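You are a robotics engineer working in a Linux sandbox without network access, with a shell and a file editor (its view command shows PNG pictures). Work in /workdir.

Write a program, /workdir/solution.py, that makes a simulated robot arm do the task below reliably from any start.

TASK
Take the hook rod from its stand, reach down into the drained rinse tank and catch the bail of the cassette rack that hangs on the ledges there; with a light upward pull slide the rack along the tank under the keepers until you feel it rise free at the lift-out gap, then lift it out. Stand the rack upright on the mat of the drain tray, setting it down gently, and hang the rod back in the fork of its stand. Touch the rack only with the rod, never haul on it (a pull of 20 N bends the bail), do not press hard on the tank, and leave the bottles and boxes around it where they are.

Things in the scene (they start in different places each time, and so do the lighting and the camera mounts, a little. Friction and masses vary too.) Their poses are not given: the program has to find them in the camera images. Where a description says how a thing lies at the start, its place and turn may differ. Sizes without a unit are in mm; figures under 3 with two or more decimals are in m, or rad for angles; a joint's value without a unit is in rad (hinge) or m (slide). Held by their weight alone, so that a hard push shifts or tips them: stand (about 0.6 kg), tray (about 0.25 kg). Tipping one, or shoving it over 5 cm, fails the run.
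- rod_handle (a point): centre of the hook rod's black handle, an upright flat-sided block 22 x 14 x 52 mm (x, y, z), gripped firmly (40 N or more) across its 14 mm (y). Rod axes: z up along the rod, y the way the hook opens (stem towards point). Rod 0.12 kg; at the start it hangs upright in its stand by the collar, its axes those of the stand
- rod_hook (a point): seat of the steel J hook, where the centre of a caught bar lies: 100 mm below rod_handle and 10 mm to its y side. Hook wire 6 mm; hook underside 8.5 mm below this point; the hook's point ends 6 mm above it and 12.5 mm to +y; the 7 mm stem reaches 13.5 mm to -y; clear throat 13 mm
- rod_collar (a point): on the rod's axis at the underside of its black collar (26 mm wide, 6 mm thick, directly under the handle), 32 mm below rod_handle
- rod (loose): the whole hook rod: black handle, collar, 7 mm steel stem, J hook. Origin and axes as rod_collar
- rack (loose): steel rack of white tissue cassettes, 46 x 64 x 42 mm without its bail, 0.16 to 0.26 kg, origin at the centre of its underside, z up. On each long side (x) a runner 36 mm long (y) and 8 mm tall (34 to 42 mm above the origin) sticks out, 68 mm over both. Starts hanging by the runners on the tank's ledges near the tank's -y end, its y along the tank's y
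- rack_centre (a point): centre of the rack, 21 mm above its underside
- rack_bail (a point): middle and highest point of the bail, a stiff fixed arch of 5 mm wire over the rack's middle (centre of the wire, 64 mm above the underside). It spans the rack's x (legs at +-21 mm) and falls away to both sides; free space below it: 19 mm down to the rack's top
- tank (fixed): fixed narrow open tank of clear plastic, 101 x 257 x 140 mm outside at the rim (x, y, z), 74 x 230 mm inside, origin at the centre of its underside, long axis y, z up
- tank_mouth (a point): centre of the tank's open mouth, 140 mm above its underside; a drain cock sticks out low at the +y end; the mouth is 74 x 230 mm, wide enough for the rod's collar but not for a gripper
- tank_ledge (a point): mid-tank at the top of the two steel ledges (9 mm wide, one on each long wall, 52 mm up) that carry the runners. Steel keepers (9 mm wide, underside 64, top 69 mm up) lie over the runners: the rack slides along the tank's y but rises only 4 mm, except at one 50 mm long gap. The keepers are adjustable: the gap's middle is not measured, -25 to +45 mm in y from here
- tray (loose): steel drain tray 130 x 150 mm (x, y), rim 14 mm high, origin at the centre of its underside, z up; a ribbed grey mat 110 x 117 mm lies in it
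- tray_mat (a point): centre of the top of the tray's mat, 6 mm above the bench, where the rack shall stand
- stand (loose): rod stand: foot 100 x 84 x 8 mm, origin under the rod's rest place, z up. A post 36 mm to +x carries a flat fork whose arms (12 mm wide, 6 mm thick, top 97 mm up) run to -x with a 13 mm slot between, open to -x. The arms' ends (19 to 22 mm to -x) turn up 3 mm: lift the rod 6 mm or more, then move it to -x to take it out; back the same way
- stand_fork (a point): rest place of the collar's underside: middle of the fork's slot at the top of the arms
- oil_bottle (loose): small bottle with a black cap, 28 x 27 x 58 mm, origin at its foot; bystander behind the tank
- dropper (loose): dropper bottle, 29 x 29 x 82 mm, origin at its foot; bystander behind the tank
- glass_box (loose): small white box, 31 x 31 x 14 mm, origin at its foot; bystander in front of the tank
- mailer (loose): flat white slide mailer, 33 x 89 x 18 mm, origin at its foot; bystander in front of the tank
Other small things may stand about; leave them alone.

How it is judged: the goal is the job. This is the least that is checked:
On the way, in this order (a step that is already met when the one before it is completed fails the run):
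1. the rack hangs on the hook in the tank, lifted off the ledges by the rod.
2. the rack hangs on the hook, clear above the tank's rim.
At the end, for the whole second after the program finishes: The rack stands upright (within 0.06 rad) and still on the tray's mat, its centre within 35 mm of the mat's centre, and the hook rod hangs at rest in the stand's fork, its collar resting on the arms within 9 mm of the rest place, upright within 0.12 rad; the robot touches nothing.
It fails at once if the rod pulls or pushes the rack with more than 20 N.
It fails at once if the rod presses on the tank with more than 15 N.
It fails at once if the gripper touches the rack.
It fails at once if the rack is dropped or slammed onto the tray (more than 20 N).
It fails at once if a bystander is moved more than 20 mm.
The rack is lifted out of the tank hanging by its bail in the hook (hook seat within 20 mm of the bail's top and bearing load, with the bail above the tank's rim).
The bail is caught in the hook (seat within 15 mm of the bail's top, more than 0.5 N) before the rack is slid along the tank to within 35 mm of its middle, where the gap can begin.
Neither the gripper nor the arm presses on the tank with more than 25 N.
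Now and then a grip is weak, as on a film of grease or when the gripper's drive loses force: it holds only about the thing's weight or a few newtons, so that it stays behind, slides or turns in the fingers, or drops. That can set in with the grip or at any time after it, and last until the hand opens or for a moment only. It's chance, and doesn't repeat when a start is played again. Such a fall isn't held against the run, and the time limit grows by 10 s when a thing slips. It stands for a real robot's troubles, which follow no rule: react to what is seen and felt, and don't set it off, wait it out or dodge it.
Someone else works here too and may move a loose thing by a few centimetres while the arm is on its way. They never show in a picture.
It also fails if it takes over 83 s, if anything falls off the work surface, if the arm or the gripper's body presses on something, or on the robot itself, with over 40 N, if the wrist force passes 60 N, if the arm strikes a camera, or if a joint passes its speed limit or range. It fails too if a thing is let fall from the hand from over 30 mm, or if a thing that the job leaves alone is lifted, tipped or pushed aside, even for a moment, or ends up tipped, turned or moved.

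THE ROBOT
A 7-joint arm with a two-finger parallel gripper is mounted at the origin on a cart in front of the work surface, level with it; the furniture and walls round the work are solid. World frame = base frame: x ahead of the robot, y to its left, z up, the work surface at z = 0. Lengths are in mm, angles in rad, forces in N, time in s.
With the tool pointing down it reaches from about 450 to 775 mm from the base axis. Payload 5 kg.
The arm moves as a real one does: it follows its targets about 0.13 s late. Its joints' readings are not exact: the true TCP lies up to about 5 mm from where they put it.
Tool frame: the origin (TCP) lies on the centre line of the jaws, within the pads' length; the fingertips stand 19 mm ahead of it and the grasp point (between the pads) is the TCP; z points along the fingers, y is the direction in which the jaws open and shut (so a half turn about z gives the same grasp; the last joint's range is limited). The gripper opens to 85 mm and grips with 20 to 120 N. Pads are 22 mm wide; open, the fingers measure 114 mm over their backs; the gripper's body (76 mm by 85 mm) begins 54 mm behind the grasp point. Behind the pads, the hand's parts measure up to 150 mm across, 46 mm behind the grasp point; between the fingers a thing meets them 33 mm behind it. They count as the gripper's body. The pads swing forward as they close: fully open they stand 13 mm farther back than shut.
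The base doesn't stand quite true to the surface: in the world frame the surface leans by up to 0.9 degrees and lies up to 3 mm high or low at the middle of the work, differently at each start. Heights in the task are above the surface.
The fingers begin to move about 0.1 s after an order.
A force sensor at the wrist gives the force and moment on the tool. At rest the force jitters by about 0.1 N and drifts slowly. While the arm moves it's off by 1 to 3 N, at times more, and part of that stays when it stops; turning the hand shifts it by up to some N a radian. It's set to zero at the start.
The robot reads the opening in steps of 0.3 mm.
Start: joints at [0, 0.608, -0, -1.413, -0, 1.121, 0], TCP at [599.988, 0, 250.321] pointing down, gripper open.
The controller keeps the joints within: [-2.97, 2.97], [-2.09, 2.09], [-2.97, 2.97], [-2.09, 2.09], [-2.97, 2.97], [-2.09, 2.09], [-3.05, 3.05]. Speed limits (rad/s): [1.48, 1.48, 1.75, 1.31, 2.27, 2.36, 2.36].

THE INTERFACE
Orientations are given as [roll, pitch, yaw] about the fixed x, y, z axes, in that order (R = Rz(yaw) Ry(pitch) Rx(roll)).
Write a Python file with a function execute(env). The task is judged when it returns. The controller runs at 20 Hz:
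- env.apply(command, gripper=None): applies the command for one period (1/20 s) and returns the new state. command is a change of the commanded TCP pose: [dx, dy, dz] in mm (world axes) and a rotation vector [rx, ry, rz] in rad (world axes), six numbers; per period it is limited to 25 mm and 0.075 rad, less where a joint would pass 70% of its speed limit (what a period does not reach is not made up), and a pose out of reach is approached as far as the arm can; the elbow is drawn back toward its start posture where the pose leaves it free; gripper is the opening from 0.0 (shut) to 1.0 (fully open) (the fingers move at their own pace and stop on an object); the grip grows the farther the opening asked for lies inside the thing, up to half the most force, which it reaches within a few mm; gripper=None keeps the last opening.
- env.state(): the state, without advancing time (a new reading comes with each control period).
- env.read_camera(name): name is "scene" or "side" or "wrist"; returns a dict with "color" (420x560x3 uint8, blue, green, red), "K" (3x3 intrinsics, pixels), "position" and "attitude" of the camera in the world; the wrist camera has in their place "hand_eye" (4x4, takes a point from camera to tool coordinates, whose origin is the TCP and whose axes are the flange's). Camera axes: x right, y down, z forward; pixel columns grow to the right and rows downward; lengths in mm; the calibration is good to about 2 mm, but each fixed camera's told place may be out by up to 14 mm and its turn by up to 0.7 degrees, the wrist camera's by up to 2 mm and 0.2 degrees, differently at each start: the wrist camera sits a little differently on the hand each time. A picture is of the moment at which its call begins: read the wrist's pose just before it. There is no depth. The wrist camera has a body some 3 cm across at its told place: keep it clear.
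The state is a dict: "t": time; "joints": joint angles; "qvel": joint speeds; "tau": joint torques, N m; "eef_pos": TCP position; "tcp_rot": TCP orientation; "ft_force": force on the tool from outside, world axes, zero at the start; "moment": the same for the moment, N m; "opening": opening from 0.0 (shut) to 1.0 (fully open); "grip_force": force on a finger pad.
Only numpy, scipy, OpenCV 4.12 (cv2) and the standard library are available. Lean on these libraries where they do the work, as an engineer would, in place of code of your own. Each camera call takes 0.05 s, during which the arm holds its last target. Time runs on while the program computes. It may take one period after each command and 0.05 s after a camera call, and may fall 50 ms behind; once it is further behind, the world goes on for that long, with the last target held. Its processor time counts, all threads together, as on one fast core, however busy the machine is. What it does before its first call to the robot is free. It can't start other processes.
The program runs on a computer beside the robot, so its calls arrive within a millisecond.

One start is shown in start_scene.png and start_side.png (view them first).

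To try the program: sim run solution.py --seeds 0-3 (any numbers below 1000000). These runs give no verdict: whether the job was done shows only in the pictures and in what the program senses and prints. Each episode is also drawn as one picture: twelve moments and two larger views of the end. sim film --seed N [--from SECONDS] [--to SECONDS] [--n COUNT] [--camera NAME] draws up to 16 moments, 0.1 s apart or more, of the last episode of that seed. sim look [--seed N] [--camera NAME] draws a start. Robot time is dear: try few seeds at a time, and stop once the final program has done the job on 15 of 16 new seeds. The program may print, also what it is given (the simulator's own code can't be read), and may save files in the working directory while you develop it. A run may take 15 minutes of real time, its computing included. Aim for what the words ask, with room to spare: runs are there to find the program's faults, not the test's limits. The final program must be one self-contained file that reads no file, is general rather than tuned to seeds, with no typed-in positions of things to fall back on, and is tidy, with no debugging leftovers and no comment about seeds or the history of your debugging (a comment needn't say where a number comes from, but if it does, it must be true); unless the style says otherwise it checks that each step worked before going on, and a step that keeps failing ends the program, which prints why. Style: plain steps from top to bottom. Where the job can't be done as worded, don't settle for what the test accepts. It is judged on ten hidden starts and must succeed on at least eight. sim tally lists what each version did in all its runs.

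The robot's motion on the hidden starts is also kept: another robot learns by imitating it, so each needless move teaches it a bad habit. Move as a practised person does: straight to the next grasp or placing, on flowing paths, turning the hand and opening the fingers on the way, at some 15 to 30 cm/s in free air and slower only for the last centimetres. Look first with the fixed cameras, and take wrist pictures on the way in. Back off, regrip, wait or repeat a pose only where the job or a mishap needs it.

View /workdir/start_scene.png

View /workdir/start_side.png

```bash
cd /workdir; ls -la; sim --help; sim run --help; sim look --help; sim film --help; nproc; python3 -V
```

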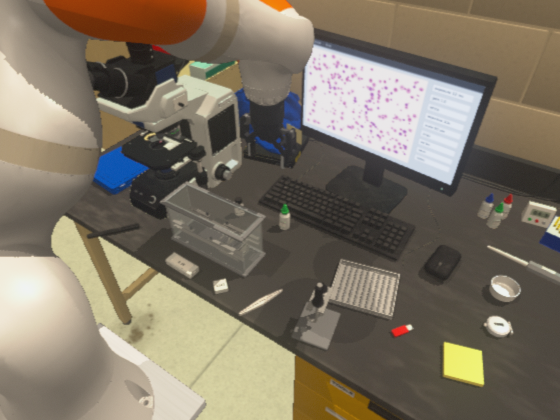

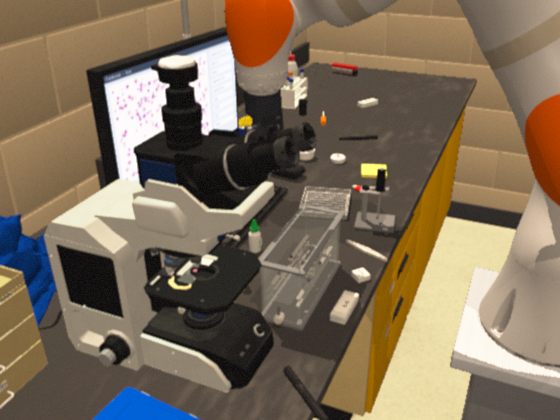

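```text
total 700
drwxr-xr-x  3 agent agent   4096 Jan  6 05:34 .
drwxr-xr-x 23 root  root    4096 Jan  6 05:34 ..
drwxr-xr-x  2 agent agent   4096 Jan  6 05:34 pics
-rw-r--r--  1 agent agent 322979 Jan  1  1970 start_scene.png
-rw-r--r--  1 agent agent 377943 Jan  1  1970 start_side.png
usage: sim [-h] {run,look,film,tally} ...

positional arguments:
  {run,look,film,tally}

options:
  -h, --help            show this help message and exit
usage: sim run [-h] [--seeds SEEDS] [--film] program

positional arguments:
  program

options:
  -h, --help     show this help message and exit
  --seeds SEEDS
  --film
usage: sim look [-h] [--seed SEED] [--camera CAMERA]

options:
  -h, --help       show this help message and exit
  --seed SEED
  --camera CAMERA
usage: sim film [-h] [--seed SEED] [--from START] [--to STOP] [--n N]
                [--camera CAMERA]

options:
  -h, --help       show this help message and exit
  --seed SEED
  --from START
  --to STOP
  --n N
  --camera CAMERA
4
Python 3.13.15
```

```bash
cd /workdir; for s in 1 2 3; do sim look --seed $s; done; sim look --seed 1 --camera wrist; ls -la pics; sim tally; python3 -c "import matplotlib, PIL"; python3 -c "import scipy,cv2,numpy;print(scipy.__version__,numpy.__version__)"
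```

```text
picture: /workdir/pics/look_1.png
picture: /workdir/pics/look_2.png
picture: /workdir/pics/look_3.png
picture: /workdir/pics/look_4.png
total 1324
drwxr-xr-x 2 agent agent   4096 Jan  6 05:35 .
drwxr-xr-x 3 agent agent   4096 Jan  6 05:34 ..
-rw-r--r-- 1 agent agent 330340 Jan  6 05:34 look_1.png
-rw-r--r-- 1 agent agent 331665 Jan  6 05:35 look_2.png
-rw-r--r-- 1 agent agent 328521 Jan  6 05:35 look_3.png
-rw-r--r-- 1 agent agent 350293 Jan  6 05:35 look_4.png
no runs yet
1.16.1 2.3.5
Traceback (most recent call last):
  File "<string>", line 1, in <module>
    import matplotlib, PIL
ModuleNotFoundError: No module named 'matplotlib'
```

View /workdir/pics/look_1.png

View /workdir/pics/look_2.png

View /workdir/pics/look_3.png

View /workdir/pics/look_4.png

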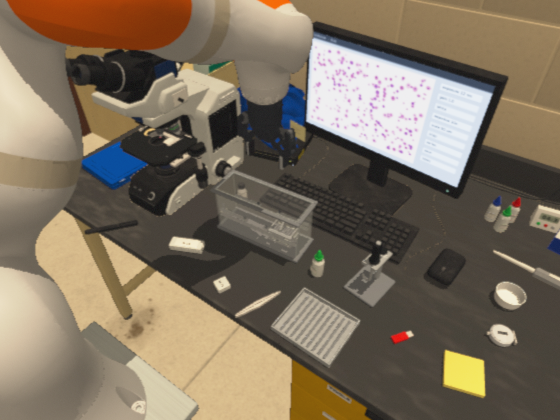

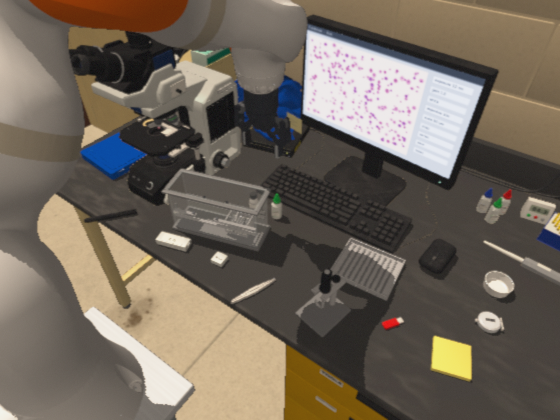

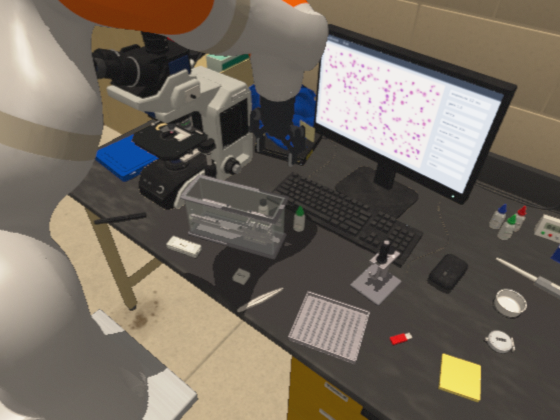

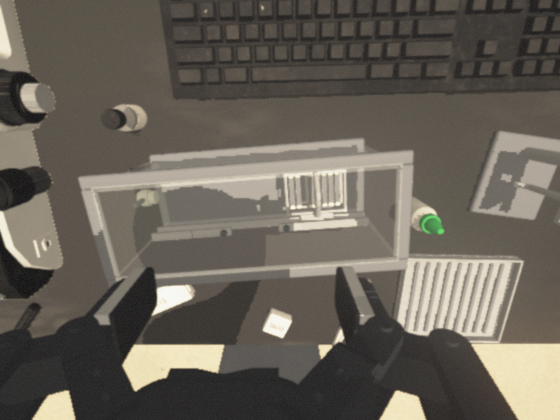

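```bash
cd /workdir; mkdir -p d; cat > probe0.py <<'E'
import pickle,glob,numpy as np,time,os
def execute(env):
    s=env.state()
    d={'state':s}
    for n in ('scene','side','wrist'): d[n]=env.read_camera(n)
    print(s)
    for n in ('scene','side','wrist'): print(n,{k:np.round(v,3).tolist() for k,v in d[n].items() if k!='color'})
    pickle.dump(d,open('d/start_%d.pkl'%time.time_ns(),'wb'))
E
time sim run probe0.py --seeds 0-1; ls d pics
```

```text
seed 0: ran (1.45 s)
  peaks (forces smoothed over 0.04 s; joint_speed as a share of its limit): {'wrist_N': 0.03, 'joint_speed': 0.0}
  printed:
    {'t': 0.0, 'joints': array([-5.13541794e-06,  6.07797164e-01,  1.01457158e-05, -1.41319751e+00,
           -1.27406629e-07,  1.12058703e+00,  1.00138835e-05]), 'qvel': array([-0.00388476, -0.00165636, -0.00326989, -0.00028925,  0.0017138 ,
            0.00584269,  0.00052345]), 'tau': array([-4.93984099e-01, -5.82546165e+01, -7.72582358e-01,  2.38323302e+01,
           -6.63792425e-01,  1.22321299e-02,  6.20066923e-03]), 'eef_pos': array([5.99992815e+02, 2.51922512e-03, 2.50323693e+02]), 'tcp_rot': array([-3.14158697e+00, -1.09537217e-05, -6.76522454e-06]), 'ft_force': array([0., 0., 0.]), 'moment': array([-0.00263328, -0.0017033 , -0.00396087]), 'grip_force': 0.0, 'opening': 1.001592505854801}
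    scene {'K': [[414.445, 0.0, 279.03], [0.0, 414.445, 213.345], [0.0, 0.0, 1.0]], 'position': [-43.254, -511.64, 813.069], 'attitude': [-2.333, 0.038, -0.973]}
    side {'K': [[568.253, 0.0, 280.398], [0.0, 568.253, 213.907], [0.0, 0.0, 1.0]], 'position': [102.494, 996.753, 754.873], 'attitude': [-2.087, 0.012, -2.744]}
    wrist {'K': [[310.812, 0.0, 277.333], [0.0, 310.812, 205.472], [0.0, 0.0, 1.0]], 'hand_eye': [[0.001, -0.949, -0.315, 82.148], [1.0, 0.0, 0.001, 13.203], [-0.0, -0.315, 0.949, -123.764], [0.0, 0.0, 0.0, 1.0]]}
seed 1: ran (1.45 s)
  peaks (forces smoothed over 0.04 s; joint_speed as a share of its limit): {'wrist_N': 0.03, 'joint_speed': 0.0}
  printed:
    {'t': 0.0, 'joints': array([ 1.06433299e-06,  6.07803086e-01,  1.17910232e-06, -1.41320399e+00,
            1.69369015e-06,  1.12060400e+00, -2.53389676e-06]), 'qvel': array([-0.00329021, -0.00011611,  0.00423342,  0.00337337,  0.00240434,
            0.00354446,  0.00177383]), 'tau': array([ 5.09889886e-02, -5.78222656e+01, -5.01042624e-01,  2.40142864e+01,
           -6.38511908e-01, -1.87273997e-02,  5.96438031e-03]), 'eef_pos': array([5.99984458e+02, 1.72077265e-03, 2.50317805e+02]), 'tcp_rot': array([-3.14159046e+00,  1.84289028e-05,  3.82918251e-06]), 'ft_force': array([0., 0., 0.]), 'moment': array([ 0.00390862, -0.00894275,  0.0026458 ]), 'grip_force': 0.0, 'opening': 1.001592505854801}
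    scene {'K': [[414.445, 0.0, 279.03], [0.0, 414.445, 213.345], [0.0, 0.0, 1.0]], 'position': [-13.739, -483.448, 816.522], 'attitude': [-2.334, 0.012, -0.956]}
    side {'K': [[568.253, 0.0, 280.398], [0.0, 568.253, 213.907], [0.0, 0.0, 1.0]], 'position': [129.671, 1007.811, 771.92], 'attitude': [-2.097, -0.008, -2.764]}
    wrist {'K': [[310.812, 0.0, 277.333], [0.0, 310.812, 205.472], [0.0, 0.0, 1.0]], 'hand_eye': [[0.001, -0.949, -0.315, 82.148], [1.0, 0.0, 0.001, 13.203], [-0.0, -0.315, 0.949, -123.766], [0.0, 0.0, 0.0, 1.0]]}
2 run
d:
start_1799213723542562258.pkl
start_1799213724523232809.pkl

pics:
look_1.png
look_2.png
look_3.png
look_4.png

real	0m3.650s
user	0m0.016s
sys	0m0.008s
```

```bash
cd /workdir; rm d/*; sed -i '/print/d' probe0.py; for s in $(seq 0 15); do sim run probe0.py --seeds $s >/dev/null; mv d/start_* d/s$s.pkl; done; cat > mont.py <<'E'
import pickle,cv2,numpy as np
for cam in ('wrist','scene'):
  ims=[pickle.load(open(f'd/s{s}.pkl','rb'))[cam]['color'] for s in range(16)]
  if cam=='scene': ims=[cv2.resize(i[150:390,140:460],(560,420),interpolation=cv2.INTER_CUBIC) for i in ims]
  cv2.imwrite(f'm_{cam}.png',np.vstack([np.hstack(ims[i*4:i*4+4]) for i in range(4)]))
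E
python3 mont.py
```

View /workdir/m_wrist.png

View /workdir/m_scene.png

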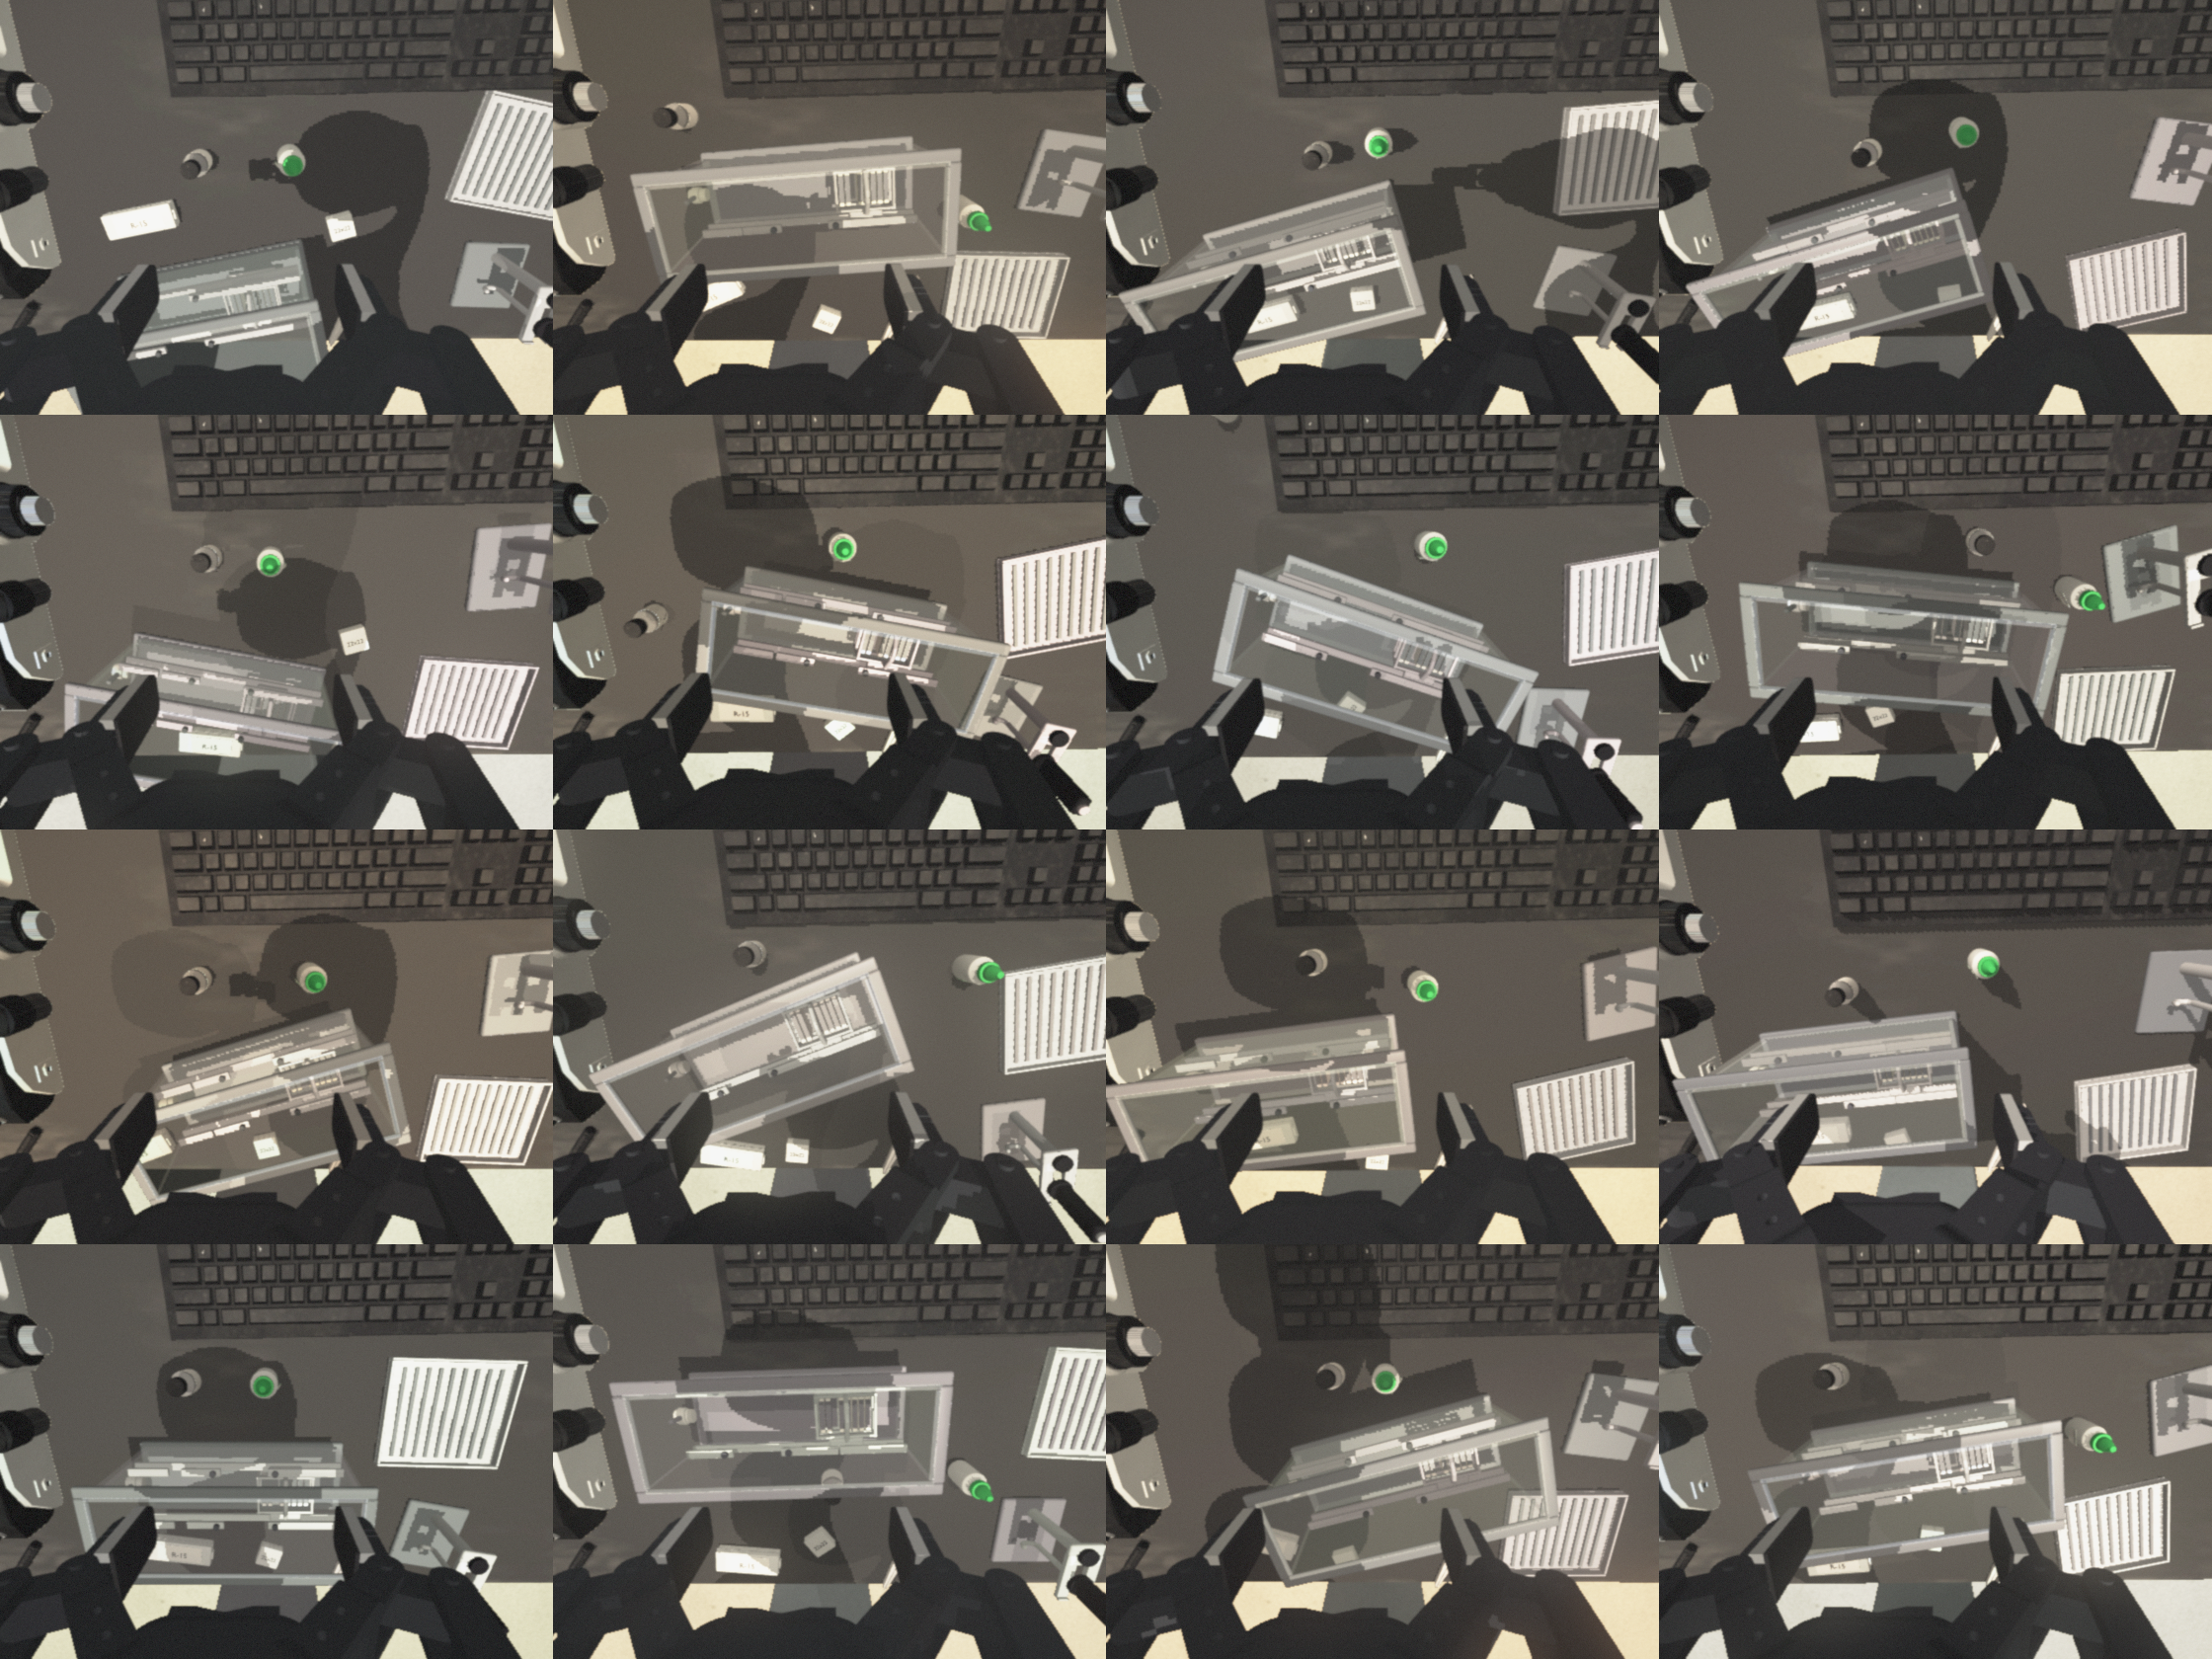

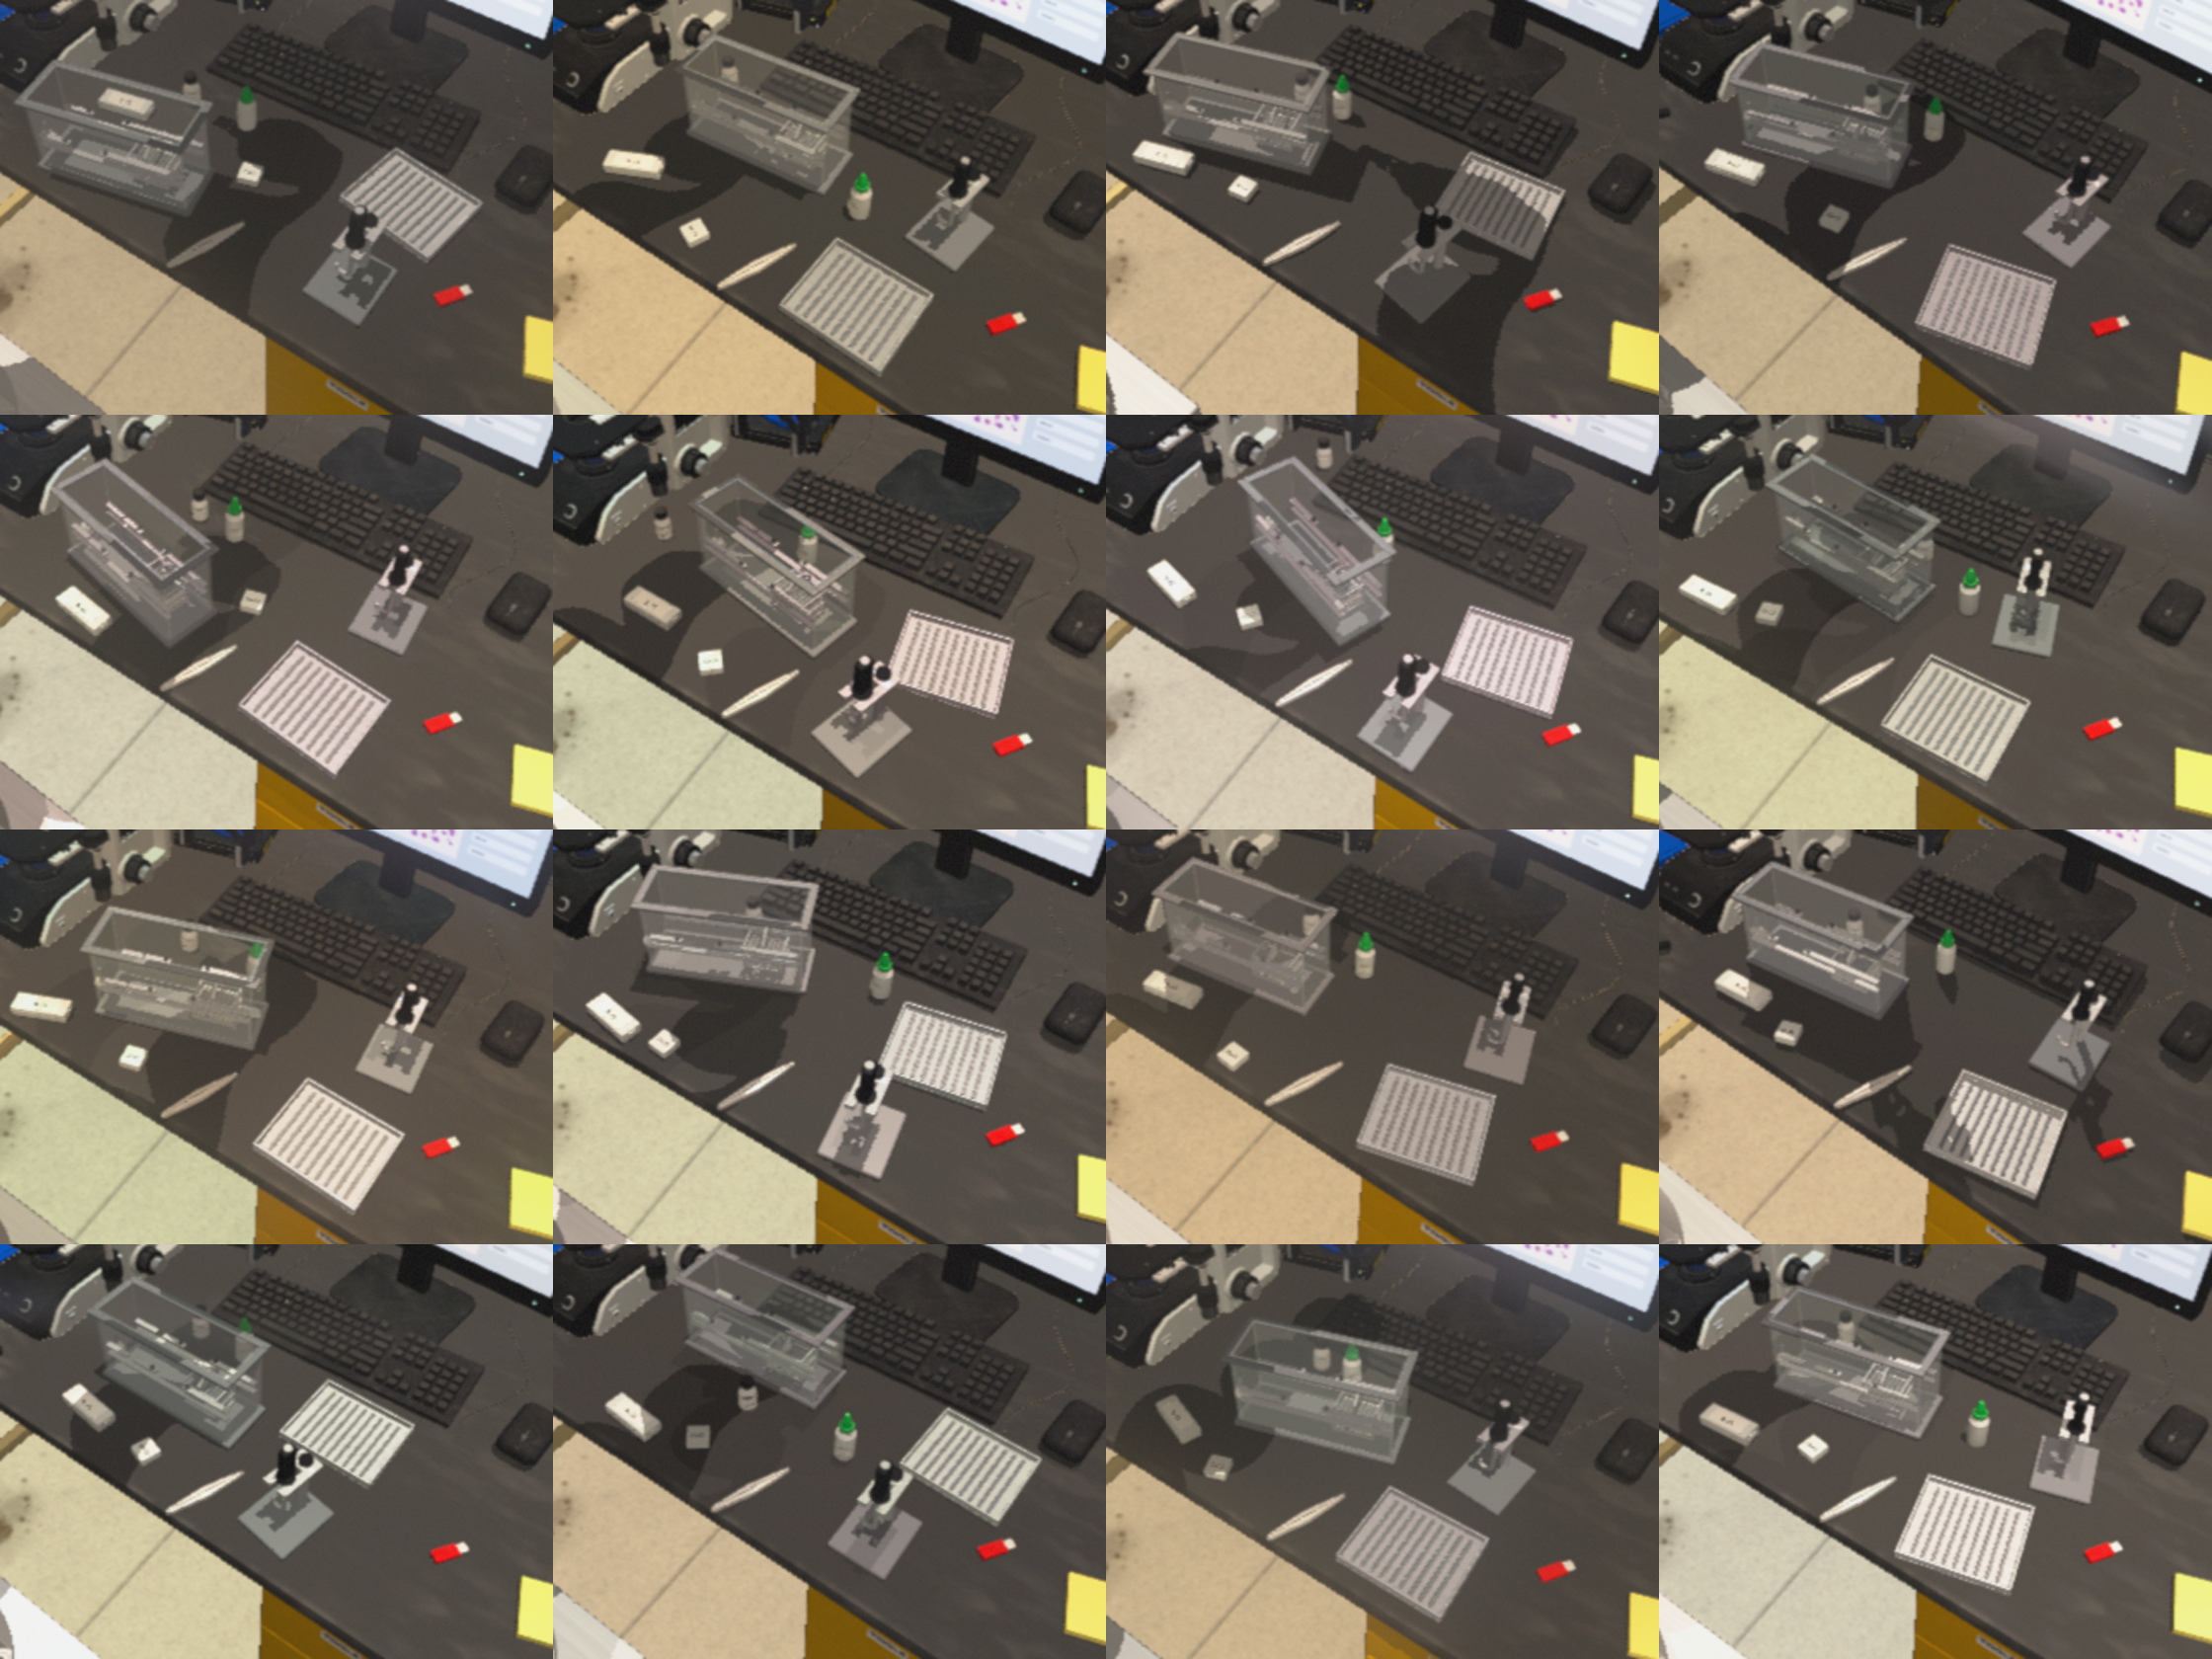

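```bash
cd /workdir; cat > util.py <<'E'
import pickle,cv2,numpy as np
from scipy.spatial.transform import Rotation as Ro
def pose(c,s):
    if 'hand_eye' in c:
        R=Ro.from_euler('xyz',s['tcp_rot']).as_matrix();H=np.array(c['hand_eye'])
        return R@H[:3,:3],s['eef_pos']+R@H[:3,3]
    return Ro.from_euler('xyz',c['attitude']).as_matrix(),np.array(c['position'])
def rect(c,s,z,x0,x1,y0,y1,res):
    R,p=pose(c,s)
    A=np.array([[0,-res,x1-p[0]],[-res,0,y1-p[1]],[0,0,z-p[2]]])
    H=np.array(c['K'])@R.T@A
    return cv2.warpPerspective(c['color'],H,(int((y1-y0)/res),int((x1-x0)/res)),flags=cv2.INTER_CUBIC|cv2.WARP_INVERSE_MAP)
def grid(ims,n):
    ims=list(ims)
    while len(ims)%n: ims.append(np.zeros_like(ims[0]))
    return np.vstack([np.hstack(ims[i:i+n]) for i in range(0,len(ims),n)])
E
python3 - <<'E'
from util import *
ims=[]
for s in range(6):
    d=pickle.load(open(f'd/s{s}.pkl','rb'))
    im=rect(d['scene'],d['state'],8,350,800,-450,300,1)
    for x in range(400,800,100): cv2.line(im,(0,800-x),(750,800-x),(0,255,0),1)
    for y in range(-400,300,100): cv2.line(im,(300-y,0),(300-y,450),(0,255,0) if y else (0,0,255),1)
    ims.append(im)
cv2.imwrite('t.png',grid(ims,2))
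E
```

View /workdir/t.png

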